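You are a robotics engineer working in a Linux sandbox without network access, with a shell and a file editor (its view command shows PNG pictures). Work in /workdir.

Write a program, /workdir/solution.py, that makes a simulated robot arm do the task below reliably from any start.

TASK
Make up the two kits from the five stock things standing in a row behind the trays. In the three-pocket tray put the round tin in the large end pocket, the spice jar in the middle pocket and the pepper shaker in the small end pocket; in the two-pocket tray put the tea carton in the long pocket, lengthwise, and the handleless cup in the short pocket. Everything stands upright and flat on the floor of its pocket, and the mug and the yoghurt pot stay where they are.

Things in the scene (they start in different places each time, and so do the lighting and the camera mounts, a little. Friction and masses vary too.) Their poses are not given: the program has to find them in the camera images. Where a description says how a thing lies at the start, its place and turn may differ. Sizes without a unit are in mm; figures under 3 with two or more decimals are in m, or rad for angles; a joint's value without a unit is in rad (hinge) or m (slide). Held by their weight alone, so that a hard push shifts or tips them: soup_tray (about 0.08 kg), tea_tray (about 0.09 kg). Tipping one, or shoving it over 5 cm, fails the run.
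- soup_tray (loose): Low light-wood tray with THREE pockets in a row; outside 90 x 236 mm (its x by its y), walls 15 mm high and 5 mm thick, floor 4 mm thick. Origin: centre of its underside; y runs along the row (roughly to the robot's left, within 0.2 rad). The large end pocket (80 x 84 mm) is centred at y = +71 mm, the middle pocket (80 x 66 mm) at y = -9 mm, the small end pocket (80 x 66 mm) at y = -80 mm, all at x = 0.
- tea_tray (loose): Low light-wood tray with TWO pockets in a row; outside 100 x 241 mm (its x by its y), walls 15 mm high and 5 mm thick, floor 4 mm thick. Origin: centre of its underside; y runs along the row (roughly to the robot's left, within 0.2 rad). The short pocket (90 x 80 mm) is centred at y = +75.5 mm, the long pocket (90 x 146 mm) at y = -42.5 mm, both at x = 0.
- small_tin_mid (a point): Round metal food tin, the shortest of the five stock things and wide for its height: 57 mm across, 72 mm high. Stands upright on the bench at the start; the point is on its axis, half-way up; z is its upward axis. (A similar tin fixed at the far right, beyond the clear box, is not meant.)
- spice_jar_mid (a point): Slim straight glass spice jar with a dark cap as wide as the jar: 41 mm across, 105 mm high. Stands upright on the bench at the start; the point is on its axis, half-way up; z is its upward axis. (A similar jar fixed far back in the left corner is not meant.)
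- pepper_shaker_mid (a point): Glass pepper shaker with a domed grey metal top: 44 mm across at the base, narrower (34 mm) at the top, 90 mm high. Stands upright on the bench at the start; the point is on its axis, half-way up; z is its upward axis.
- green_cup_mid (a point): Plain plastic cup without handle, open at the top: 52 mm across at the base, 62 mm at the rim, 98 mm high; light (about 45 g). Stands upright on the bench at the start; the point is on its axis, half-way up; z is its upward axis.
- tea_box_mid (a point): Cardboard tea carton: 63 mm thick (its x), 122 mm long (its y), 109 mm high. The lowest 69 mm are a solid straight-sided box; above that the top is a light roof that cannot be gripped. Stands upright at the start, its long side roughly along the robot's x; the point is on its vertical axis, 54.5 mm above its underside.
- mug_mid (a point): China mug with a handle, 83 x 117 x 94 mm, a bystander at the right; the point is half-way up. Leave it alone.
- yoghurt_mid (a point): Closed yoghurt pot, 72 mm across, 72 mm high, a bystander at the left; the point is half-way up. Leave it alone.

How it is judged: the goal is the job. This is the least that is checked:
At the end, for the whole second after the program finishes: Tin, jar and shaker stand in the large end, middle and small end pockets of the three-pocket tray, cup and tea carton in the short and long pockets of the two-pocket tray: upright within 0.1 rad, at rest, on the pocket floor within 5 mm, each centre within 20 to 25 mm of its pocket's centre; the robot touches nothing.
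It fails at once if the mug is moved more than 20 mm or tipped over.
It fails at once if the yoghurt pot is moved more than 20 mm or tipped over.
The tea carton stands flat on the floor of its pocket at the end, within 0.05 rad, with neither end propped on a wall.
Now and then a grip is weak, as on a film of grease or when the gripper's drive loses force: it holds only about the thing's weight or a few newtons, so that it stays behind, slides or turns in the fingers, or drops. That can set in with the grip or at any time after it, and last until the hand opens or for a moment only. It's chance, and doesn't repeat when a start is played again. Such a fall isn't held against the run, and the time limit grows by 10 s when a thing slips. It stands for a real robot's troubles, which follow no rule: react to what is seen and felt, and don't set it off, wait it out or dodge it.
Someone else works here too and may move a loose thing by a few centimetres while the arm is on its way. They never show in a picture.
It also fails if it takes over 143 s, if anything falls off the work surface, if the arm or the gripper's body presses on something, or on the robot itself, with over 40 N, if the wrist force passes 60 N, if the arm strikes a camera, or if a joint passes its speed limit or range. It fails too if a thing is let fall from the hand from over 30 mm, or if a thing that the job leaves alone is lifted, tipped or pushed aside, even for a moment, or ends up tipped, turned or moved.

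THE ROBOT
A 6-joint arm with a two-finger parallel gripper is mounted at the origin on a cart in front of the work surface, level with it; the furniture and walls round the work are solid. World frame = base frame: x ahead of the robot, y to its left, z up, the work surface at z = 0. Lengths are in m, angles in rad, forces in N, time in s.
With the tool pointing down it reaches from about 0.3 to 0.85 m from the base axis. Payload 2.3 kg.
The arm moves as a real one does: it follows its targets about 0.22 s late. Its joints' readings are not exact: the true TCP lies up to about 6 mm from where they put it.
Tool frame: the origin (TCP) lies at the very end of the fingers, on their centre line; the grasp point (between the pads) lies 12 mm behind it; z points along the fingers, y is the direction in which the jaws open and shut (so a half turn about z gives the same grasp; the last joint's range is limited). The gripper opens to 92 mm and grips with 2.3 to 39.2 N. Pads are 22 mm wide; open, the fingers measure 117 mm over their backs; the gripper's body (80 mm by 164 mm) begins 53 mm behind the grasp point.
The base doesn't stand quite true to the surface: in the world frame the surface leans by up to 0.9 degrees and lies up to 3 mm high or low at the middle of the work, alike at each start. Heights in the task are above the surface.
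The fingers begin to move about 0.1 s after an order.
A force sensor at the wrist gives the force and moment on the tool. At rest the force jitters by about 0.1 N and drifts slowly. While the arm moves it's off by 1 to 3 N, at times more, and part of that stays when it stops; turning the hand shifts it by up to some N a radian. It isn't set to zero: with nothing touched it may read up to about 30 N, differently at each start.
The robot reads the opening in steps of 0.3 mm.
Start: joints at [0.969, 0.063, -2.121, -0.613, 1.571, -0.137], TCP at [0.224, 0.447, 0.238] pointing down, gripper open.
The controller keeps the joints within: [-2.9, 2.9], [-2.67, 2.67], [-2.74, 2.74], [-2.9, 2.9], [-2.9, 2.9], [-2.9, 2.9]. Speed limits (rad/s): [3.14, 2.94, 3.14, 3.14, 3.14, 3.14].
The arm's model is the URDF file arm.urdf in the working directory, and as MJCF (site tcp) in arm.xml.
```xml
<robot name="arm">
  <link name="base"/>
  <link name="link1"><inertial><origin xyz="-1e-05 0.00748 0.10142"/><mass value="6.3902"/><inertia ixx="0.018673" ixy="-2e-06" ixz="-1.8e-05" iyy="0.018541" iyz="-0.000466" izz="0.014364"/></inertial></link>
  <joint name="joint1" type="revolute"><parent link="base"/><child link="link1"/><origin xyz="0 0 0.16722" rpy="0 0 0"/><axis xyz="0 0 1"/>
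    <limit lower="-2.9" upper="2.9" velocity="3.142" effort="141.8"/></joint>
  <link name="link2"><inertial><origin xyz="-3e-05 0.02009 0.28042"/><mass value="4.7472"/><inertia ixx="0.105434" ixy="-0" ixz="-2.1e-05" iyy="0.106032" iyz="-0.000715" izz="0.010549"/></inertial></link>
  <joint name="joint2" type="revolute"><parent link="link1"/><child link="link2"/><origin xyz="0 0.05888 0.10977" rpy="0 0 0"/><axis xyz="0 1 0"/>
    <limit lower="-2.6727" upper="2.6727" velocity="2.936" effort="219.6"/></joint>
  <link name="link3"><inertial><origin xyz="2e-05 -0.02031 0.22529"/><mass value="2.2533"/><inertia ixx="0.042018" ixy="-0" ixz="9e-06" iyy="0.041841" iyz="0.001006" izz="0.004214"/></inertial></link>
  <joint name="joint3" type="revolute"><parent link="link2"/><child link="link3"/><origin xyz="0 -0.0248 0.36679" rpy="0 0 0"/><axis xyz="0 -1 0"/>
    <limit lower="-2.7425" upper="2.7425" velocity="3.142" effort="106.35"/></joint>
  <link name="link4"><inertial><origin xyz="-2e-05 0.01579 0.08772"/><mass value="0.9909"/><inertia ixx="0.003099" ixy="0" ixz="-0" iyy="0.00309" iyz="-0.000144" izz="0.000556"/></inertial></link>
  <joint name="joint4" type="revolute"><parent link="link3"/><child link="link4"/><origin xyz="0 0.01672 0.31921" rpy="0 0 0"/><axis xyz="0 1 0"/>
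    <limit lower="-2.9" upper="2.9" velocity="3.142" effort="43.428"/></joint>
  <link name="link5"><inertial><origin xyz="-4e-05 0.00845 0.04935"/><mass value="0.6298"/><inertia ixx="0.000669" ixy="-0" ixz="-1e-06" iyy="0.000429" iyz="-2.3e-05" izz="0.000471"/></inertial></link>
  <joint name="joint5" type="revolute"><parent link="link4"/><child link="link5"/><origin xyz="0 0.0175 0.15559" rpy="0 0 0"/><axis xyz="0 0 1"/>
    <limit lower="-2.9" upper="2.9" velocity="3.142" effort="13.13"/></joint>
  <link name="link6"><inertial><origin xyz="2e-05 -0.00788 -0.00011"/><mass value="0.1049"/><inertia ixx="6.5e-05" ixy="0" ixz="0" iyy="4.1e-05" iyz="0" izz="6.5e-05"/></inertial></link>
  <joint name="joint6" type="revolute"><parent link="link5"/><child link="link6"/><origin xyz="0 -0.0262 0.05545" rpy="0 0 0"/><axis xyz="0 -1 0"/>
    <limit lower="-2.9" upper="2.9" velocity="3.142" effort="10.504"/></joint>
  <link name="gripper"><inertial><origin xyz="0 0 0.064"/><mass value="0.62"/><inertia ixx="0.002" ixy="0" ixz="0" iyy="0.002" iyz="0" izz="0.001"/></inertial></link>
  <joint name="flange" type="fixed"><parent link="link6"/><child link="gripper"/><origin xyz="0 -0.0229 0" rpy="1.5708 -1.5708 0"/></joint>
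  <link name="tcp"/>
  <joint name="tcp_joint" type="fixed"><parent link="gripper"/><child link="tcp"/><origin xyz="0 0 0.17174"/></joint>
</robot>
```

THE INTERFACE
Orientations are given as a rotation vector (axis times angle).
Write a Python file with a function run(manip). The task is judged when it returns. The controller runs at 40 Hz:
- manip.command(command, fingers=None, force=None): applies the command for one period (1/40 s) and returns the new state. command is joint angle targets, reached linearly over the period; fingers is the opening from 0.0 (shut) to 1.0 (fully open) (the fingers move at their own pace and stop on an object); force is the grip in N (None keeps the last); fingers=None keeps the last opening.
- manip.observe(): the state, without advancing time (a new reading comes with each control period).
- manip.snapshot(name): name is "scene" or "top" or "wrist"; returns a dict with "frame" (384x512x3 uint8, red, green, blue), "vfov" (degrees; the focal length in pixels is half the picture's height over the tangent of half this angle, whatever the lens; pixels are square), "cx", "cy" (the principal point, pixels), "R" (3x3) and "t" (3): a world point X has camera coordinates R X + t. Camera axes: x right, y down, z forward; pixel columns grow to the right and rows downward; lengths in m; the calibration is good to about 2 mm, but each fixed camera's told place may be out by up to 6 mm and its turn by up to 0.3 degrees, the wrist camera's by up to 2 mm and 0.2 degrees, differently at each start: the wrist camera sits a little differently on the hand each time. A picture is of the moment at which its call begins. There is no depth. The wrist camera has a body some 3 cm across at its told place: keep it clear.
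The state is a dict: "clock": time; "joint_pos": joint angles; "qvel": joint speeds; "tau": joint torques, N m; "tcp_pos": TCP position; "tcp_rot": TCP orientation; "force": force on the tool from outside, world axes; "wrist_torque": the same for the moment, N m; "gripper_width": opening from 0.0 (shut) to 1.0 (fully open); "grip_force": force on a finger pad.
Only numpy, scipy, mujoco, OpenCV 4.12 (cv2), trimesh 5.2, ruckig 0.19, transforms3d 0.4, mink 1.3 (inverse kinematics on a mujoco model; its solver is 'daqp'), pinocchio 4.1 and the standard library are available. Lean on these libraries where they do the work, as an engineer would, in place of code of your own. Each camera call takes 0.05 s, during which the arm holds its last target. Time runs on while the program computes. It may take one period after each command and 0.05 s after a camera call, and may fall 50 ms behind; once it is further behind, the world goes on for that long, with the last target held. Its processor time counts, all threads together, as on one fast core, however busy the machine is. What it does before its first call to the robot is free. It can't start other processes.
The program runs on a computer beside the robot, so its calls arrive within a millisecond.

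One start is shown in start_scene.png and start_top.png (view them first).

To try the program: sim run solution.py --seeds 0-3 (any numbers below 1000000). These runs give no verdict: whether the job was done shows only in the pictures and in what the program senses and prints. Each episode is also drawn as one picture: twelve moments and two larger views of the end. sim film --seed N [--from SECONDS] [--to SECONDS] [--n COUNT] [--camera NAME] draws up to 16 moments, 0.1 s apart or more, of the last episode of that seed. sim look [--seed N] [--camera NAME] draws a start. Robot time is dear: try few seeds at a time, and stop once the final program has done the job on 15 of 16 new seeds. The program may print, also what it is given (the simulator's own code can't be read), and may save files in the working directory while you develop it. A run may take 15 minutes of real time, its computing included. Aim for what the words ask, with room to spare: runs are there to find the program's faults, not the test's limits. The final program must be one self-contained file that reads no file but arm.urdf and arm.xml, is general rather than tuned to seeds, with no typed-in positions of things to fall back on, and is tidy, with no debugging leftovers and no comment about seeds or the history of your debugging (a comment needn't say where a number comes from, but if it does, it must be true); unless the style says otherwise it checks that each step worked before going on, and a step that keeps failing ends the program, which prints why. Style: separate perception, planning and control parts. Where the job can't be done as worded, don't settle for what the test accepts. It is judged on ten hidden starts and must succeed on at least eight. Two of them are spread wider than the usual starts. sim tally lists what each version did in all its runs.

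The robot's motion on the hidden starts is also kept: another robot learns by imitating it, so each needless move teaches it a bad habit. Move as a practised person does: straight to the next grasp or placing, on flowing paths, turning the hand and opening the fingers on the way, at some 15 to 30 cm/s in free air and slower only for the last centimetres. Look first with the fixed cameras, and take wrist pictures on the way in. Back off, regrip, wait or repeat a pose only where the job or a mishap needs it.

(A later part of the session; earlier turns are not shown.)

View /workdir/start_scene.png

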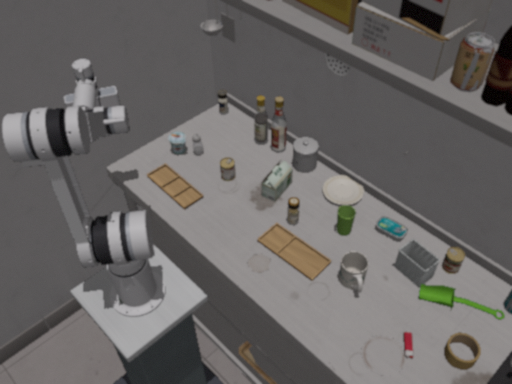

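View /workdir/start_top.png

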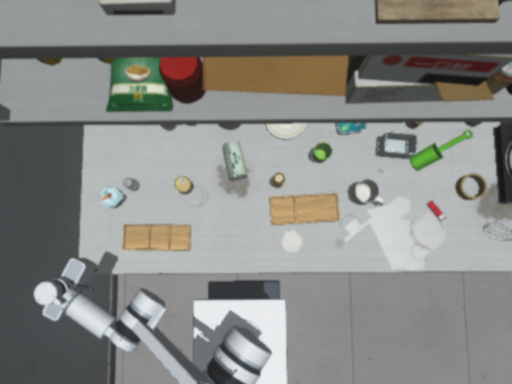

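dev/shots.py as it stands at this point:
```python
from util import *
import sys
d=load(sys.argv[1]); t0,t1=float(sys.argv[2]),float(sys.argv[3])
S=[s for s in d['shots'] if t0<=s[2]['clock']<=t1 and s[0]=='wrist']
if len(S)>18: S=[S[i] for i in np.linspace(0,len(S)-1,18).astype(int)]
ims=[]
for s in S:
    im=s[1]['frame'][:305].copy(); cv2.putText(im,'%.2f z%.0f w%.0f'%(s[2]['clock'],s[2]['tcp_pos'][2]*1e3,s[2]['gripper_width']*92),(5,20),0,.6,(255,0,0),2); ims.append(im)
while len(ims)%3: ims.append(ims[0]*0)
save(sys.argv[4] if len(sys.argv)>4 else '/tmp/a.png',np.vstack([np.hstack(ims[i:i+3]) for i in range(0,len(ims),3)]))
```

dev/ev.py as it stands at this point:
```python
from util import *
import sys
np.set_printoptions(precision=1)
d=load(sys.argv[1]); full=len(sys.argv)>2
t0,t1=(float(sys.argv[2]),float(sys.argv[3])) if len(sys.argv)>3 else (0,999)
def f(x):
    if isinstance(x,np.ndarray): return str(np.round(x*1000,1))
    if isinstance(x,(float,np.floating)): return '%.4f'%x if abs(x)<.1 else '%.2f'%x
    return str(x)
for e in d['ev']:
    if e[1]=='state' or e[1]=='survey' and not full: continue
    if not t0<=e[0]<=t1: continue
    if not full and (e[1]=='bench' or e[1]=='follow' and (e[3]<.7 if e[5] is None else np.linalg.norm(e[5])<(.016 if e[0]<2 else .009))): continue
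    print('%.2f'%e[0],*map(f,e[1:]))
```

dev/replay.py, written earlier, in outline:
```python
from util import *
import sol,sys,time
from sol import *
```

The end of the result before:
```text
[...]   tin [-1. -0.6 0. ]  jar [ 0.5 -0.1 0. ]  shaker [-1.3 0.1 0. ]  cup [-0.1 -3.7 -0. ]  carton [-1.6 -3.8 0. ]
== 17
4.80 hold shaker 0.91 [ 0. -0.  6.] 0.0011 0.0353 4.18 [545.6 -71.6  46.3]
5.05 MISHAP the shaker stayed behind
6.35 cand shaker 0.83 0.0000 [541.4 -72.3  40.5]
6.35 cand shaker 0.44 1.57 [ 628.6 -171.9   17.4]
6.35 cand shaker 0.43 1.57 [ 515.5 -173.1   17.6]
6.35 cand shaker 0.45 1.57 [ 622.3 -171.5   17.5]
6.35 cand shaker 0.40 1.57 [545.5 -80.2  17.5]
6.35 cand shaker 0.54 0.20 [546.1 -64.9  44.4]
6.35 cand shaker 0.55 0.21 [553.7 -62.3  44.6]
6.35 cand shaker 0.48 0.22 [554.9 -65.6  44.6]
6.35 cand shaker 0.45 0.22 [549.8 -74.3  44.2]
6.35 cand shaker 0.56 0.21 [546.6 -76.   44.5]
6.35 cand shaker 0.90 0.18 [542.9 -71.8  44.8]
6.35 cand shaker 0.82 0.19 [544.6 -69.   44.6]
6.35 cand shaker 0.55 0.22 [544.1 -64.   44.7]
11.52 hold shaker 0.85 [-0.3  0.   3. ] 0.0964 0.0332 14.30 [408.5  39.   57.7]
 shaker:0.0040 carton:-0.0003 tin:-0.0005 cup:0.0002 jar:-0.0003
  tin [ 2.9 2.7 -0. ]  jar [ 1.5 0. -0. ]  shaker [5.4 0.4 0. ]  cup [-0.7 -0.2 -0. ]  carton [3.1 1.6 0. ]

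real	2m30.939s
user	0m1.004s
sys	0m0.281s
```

```bash
cd /workdir/dev; python shots.py r_17 4.1 12.5; python ev.py r_17 4 12.5 | grep -v "tray\|follow [tcjy]"; python ev.py r_15 0 40 | grep "soup\|approach\|follow tin\|follow jar" | cut -c1-90; cp $(ls -t ../pics/film_*_15.png | head -1) /tmp/b.png
```

View /tmp/a.png

View /tmp/b.png

```text
4.28 grip shaker 0.0371 14.33 [ 0.4 -0.9  1.7]
4.80 hold shaker 0.91 [ 0. -0.  6.] 0.0011 0.0353 4.18 [545.6 -71.6  46.3]
5.05 MISHAP the shaker stayed behind
5.20 follow shaker 1.00 0.50 [-0.7 -0.1  0. ] [546.3 -70.6  -4.4]
6.35 cand shaker 0.83 0.0000 [541.4 -72.3  40.5]
6.35 cand shaker 0.44 1.57 [ 628.6 -171.9   17.4]
6.35 cand shaker 0.43 1.57 [ 515.5 -173.1   17.6]
6.35 cand shaker 0.45 1.57 [ 622.3 -171.5   17.5]
6.35 cand shaker 0.40 1.57 [545.5 -80.2  17.5]
6.35 cand shaker 0.54 0.20 [546.1 -64.9  44.4]
6.35 cand shaker 0.55 0.21 [553.7 -62.3  44.6]
6.35 cand shaker 0.48 0.22 [554.9 -65.6  44.6]
6.35 cand shaker 0.45 0.22 [549.8 -74.3  44.2]
6.35 cand shaker 0.56 0.21 [546.6 -76.   44.5]
6.35 cand shaker 0.90 0.18 [542.9 -71.8  44.8]
6.35 cand shaker 0.82 0.19 [544.6 -69.   44.6]
6.35 cand shaker 0.55 0.22 [544.1 -64.   44.7]
6.64 follow shaker 1.00 0.93 [0.4 1.4 0.4] [536.4 -76.5   0.5]
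6.64 approach shaker
6.64 grasp shaker Grasp(point=array([0.   , 0.   , 0.066]), yaw=np.float64(0.5019318350939745), tilt=0, opening=0.064, cost=0.4) 0.62
7.32 follow shaker 1.00 0.99 [ 3.   3.4 -0. ] [536.8 -75.1   0.9]
7.74 follow shaker 1.00 0.63 [ 1.1  1.  -0.5] [539.8 -71.7   0.8]
8.12 follow shaker 0.91 0.73 [ 0.2  0.7 -0.2] [540.9 -70.7   0.4]
8.49 follow shaker 0.89 0.73 [ 0.3 -0.  -0.1] [541.  -70.    0.2]
9.04 grip shaker 0.0332 14.00 [ 0.2 -0.1  0. ]
9.57 hold shaker 0.88 [0. 0. 0.] 0.0964 0.0330 14.01 [546.7 -69.9  62.2]
10.07 hold shaker 0.86 [0. 0. 0.] 0.0964 0.0330 14.01 [530.3 -56.2 113.5]
10.64 hold shaker 0.85 [0. 0. 0.] 0.0964 0.0330 14.01 [432.6  22.5 109.8]
11.49 touch shaker 0.0040 [  35.6  552.1 9839.1]
11.52 hold shaker 0.85 [-0.3  0.   3. ] 0.0964 0.0332 14.30 [408.5  39.   57.7]
11.79 approach carton
11.79 grasp carton Grasp(point=array([0.   , 0.   , 0.065]), yaw=np.float64(-0.32957549562850363), tilt=0, opening=0.089, cost=np.float64(0.0)) 1.41
12.39 follow shaker 1.00 0.82 [3.8 1.2 0. ] [407.8  38.6  -0.5]
0.00 survey soup tray 0.89 [456.2  76.4  -4.5]
0.00 approach jar
1.21 follow soup tray 0.31 0.83 [ -3.6 -13.8  -0. ] [456.2  76.4  -4.5]
1.73 follow jar 1.00 0.97 [-1.2  3.3  0. ] [600.8 182.1  -4.5]
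1.73 follow soup tray 0.25 0.83 [-3.   0.6  0. ] [452.5  62.6  -4.5]
2.28 follow tin 0.50 1.07 [-2.7  2.9  0. ] [669.1  33.4  -4.5]
2.28 follow jar 1.00 1.05 [-0.9  2.9  0. ] [599.6 185.4  -4.5]
2.28 follow soup tray 0.26 0.97 [3.  2.5 0. ] [451.   62.9  -4.5]
2.61 follow jar 0.79 0.99 [-0.6  0.5  0. ] [598.7 188.3  -4.5]
2.61 follow soup tray 0.24 1.02 [-2.8  3.5  0. ] [452.5  64.2  -4.5]
3.11 follow jar 0.89 1.03 [-0.6  2.2  0. ] [598.1 188.8  -4.5]
4.63 follow soup tray 0.25 0.94 [-3.3  0.8  0. ] [451.2  65.9  -4.5]
5.11 follow tin 0.50 1.09 [-3.8  1.7  0. ] [666.5  36.3  -4.5]
5.11 follow soup tray 0.49 0.95 [-1.7 -0.3  0. ] [449.6  66.3  -4.5]
5.33 follow tin 0.53 1.08 [0.5 0.3 0. ] [662.7  38.   -4.5]
5.33 follow soup tray 0.58 0.87 [0.4 1.6 0. ] [447.9  66.   -4.5]
6.43 follow soup tray 0.62 0.96 [1.4 1.8 0. ] [448.3  67.6  -4.5]
6.66 approach tin
7.36 follow jar 1.00 1.07 [-2.3 -2.3  0. ] [447.1  58.7  -0.5]
7.36 follow soup tray 0.68 0.92 [-0.1  0.2  0. ] [449.7  69.4  -4.5]
7.88 follow tin 1.00 1.16 [2.2 0.5 0. ] [663.1  38.3  -4.5]
7.88 follow jar 0.97 0.99 [0.8 0.5 0. ] [444.9  56.5  -0.5]
7.88 follow soup tray 0.83 0.92 [1.  0.5 0. ] [449.6  69.6  -4.5]
8.36 follow tin 0.92 1.05 [0.4 1.6 0. ] [665.4  38.8  -4.5]
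8.36 follow soup tray 0.71 0.66 [-2.3  2.3  0. ] [450.6  70.1  -4.5]
8.76 follow tin 0.87 1.09 [-0.6  0.8  0. ] [665.8  40.4  -4.5]
8.76 follow soup tray 0.26 0.71 [-0.3  0.1  0. ] [448.3  72.4  -4.5]
10.28 follow soup tray 0.50 0.74 [-4.9  1.1  0. ] [448.2  72.4  -4.5]
10.78 follow soup tray 0.52 0.97 [ 3.3 -1.4  0. ] [443.3  73.5  -4.5]
11.03 follow soup tray 0.32 1.07 [ 2.3 -1.5  0. ] [446.6  72.1  -4.5]
12.11 follow soup tray 0.31 1.04 [ 1.7 -1.3  0. ] [448.   71.2  -4.5]
12.33 approach shaker
12.91 follow tin 0.95 1.04 [-2.5 -0.   0. ] [461.1 141.1  -0.5]
12.91 follow soup tray 0.34 1.02 [ 0.1 -0.8  0. ] [449.1  70.4  -4.5]
13.43 follow tin 1.00 0.69 [ 2.  -2.2  0. ] [458.7 141.1  -0.5]
13.43 follow jar 0.70 1.01 [-1.1 -0.4  0. ] [445.7  57.   -0.5]
13.43 follow soup tray 0.57 1.00 [ 0.5 -1.3  0. ] [449.1  69.9  -4.5]
13.91 follow tin 1.00 0.94 [-0.6  3.7  0. ] [460.6 138.9  -0.5]
13.91 follow jar 1.00 1.03 [1.9 2.9 0. ] [444.6  56.6  -0.5]
13.91 follow soup tray 0.77 0.83 [-0.5  1.8  0. ] [449.7  68.5  -4.5]
14.36 follow soup tray 0.57 0.81 [-0.1 -0.   0. ] [449.1  70.3  -4.5]
15.46 follow soup tray 0.51 0.81 [-1.2  0.2  0. ] [449.1  70.3  -4.5]
15.93 follow tin 0.49 0.74 [-1.4  1.3  0. ] [460.  142.6  -0.5]
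15.93 follow jar 0.92 0.98 [-2.7  2.   0. ] [446.5  59.5  -0.5]
15.93 follow soup tray 0.73 0.82 [-1.6  3.2  0. ] [447.9  70.5  -4.5]
16.31 follow tin 0.81 1.03 [ 0.4 -0.6  0. ] [458.6 143.9  -0.5]
16.31 follow jar 1.00 0.96 [ 0.1 -0.3  0. ] [443.8  61.5  -0.5]
16.31 follow soup tray 0.61 0.83 [ 1.  -0.2  0. ] [446.3  73.8  -4.5]
17.36 follow jar 1.00 0.93 [ 2.4 -0.5  0. ] [443.9  61.1  -0.5]
17.36 follow soup tray 0.54 0.88 [3.5 0.8 0. ] [447.4  73.6  -4.5]
17.61 approach cup
18.23 follow tin 0.59 1.07 [0.7 0.5 0. ] [459.  143.2  -0.5]
18.23 follow jar 1.00 0.97 [-0.4 -0.1  0. ] [446.3  60.6  -0.5]
18.23 follow soup tray 0.60 0.86 [-0.3 -0.9  0. ] [450.8  74.4  -4.5]
18.76 follow tin 0.54 0.91 [ 3.9 -5.1  0. ] [459.8 143.7  -0.5]
18.76 follow jar 1.00 0.85 [ 3.1 -4.1  0. ] [445.9  60.5  -0.5]
18.76 follow soup tray 0.63 0.85 [ 0.6 -0.5  0. ] [450.6  73.5  -4.5]
19.38 follow soup tray 0.25 0.85 [-1.1  3.8  0. ] [451.1  72.9  -4.5]
21.78 follow soup tray 0.28 0.82 [-3.   3.6  0. ] [450.6  74.8  -4.5]
22.76 follow soup tray 0.20 0.91 [2.2 0.2 0. ] [448.9  76.8  -4.5]
22.98 approach carton
23.63 follow soup tray 0.30 0.88 [0.8 1.5 0. ] [449.8  76.9  -4.5]
24.16 follow soup tray 0.35 0.84 [2.9 2.8 0. ] [450.3  77.8  -4.5]
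24.48 follow soup tray 0.16 0.81 [-0.2  0.1  0. ] [452.4  79.7  -4.5]
```

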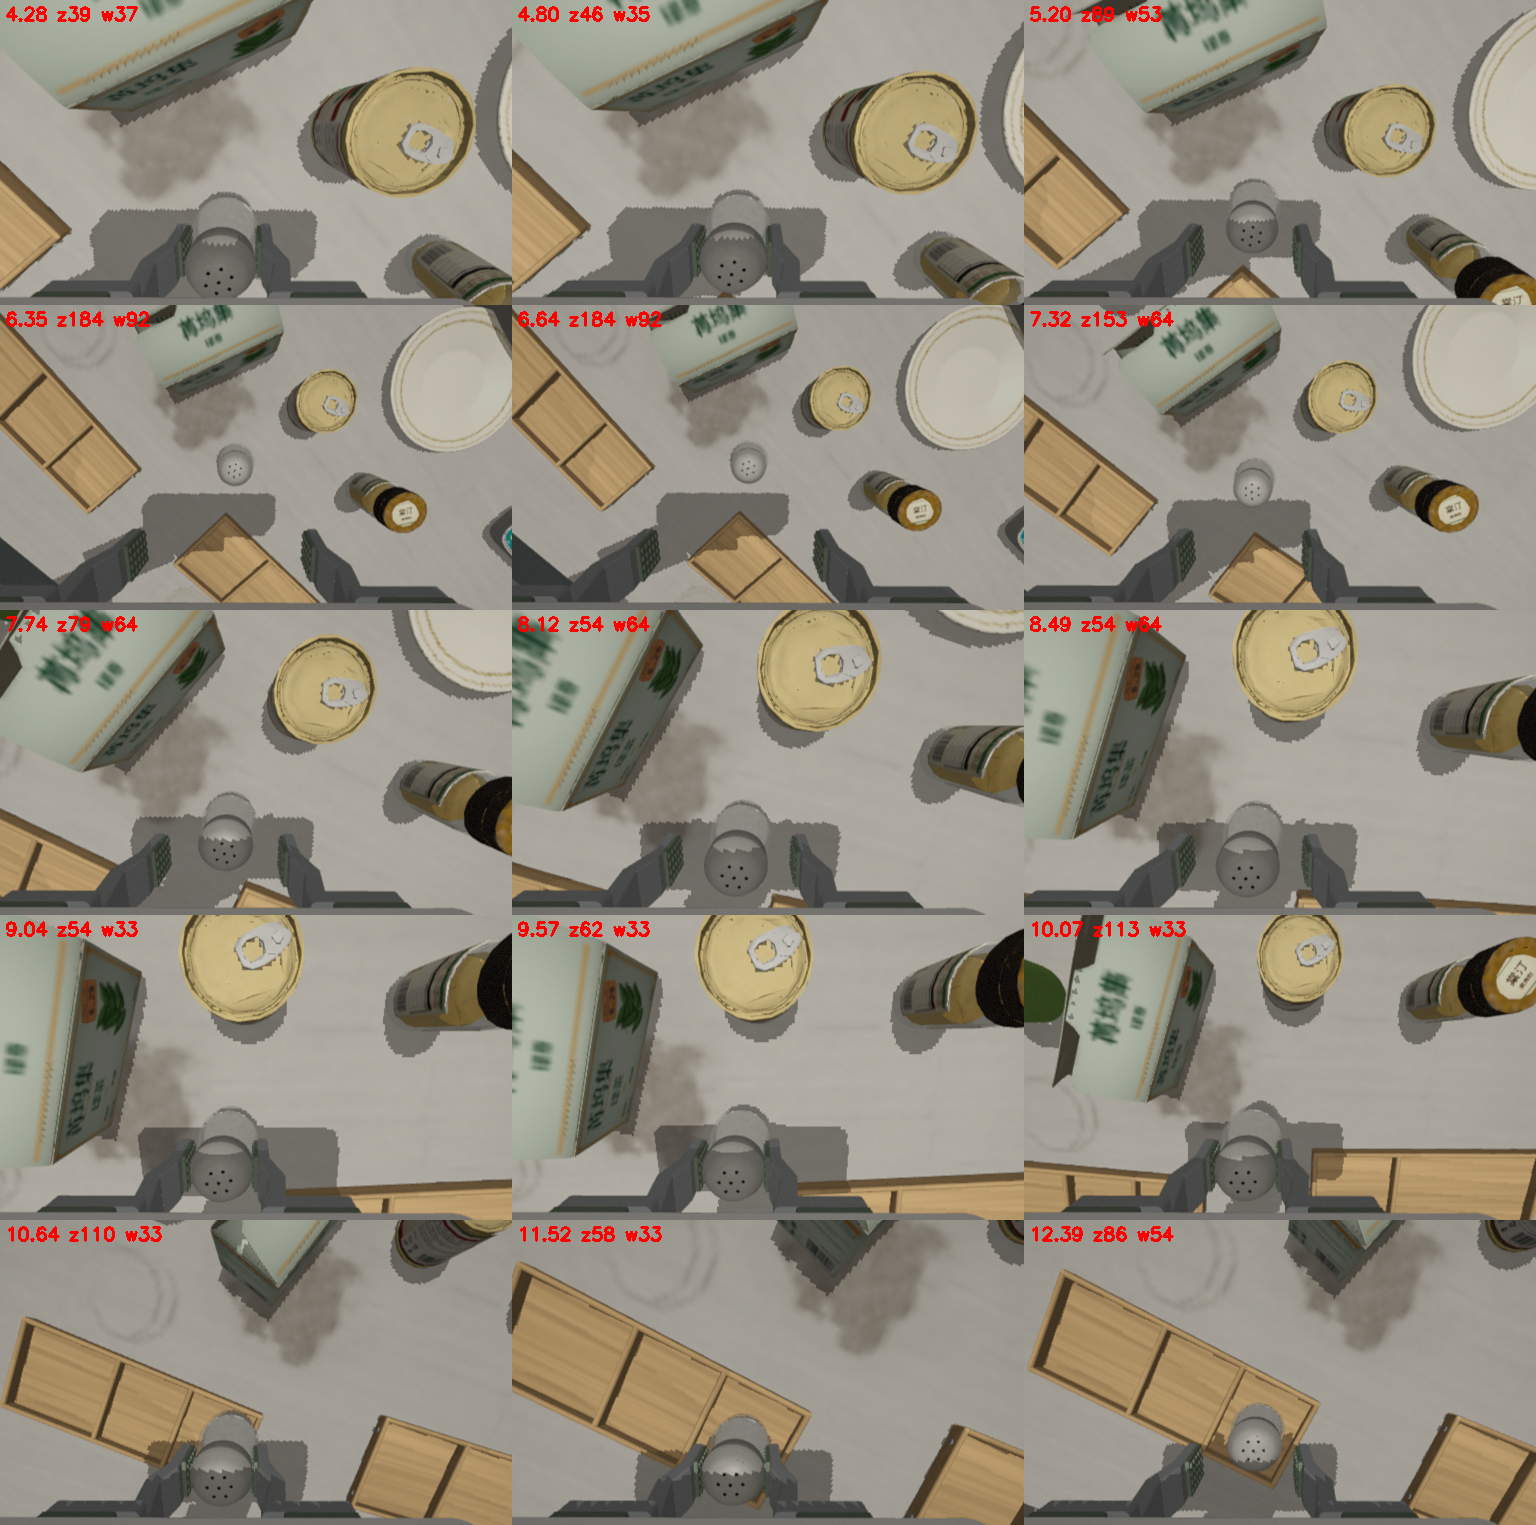

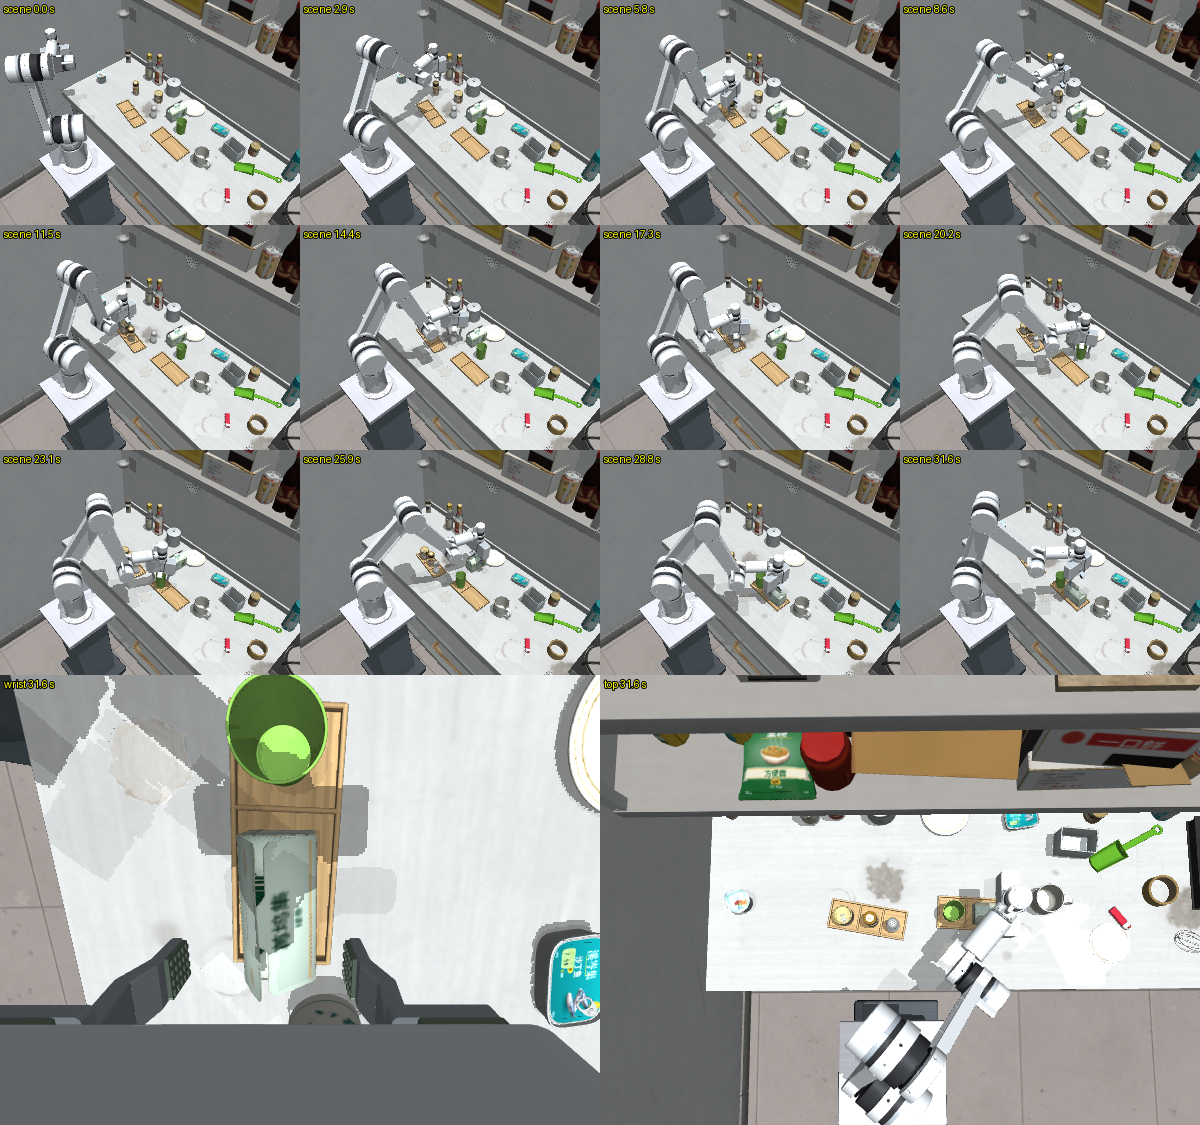

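```bash
cd /workdir/dev; export OPENBLAS_NUM_THREADS=1; cat > t8.py <<'E'
from replay import *
def states(d):
    S={round(s[2]['clock'],3):s for s in d['shots'][2:]}
    for e in d['ev']:
        if e[1]=='state':
            c=min(S,key=lambda k:abs(k-e[0])); yield S[c],e[2],e[3]
def world(th,st,held):
    for n,(p,R) in st.items(): th[n].pos,th[n].rot=p,R
    w=World(th); w.held=th[held] if held else None; w.unchecked=set(); return w
if __name__=='__main__':
    d=load('r_15'); th=make_things(); ims=[]
    for s,st,held in states(d):
        if min(abs(s[2]['clock']-T) for T in(7.88,10.28,15.93,24.16))>.02: continue
        w=world(th,st,held); t=th['soup tray']; t.pos=np.array([.449,.0705,BENCH]); v=wv(s)
        U=v.project(v.edges_of(t,False)[0]); c=np.clip((U.min(0)+U.max(0))/2,[60,45],[196,100])
        a=cv2.resize(s[1]['frame'],None,fx=3,fy=3,interpolation=cv2.INTER_CUBIC)
        g=np.sqrt(v.tint_tensor[...,0]+v.tint_tensor[...,1]); b=cv2.cvtColor(cv2.resize(np.clip(g*500,0,255).astype(np.uint8),None,fx=6,fy=6,interpolation=cv2.INTER_CUBIC),cv2.COLOR_GRAY2RGB)
        for u in U: cv2.circle(a,tuple((u*6+1).round().astype(int)),2,(255,0,0),-1); cv2.circle(b,tuple((u*6+2.5).round().astype(int)),2,(255,0,0),-1)
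        ims.append(np.hstack([cv2.getRectSubPix(x,(720,480),tuple(c*6)) for x in(a,b)]))
    save('/tmp/a.png',np.vstack(ims))
E
python t8.py
```

View /tmp/a.png

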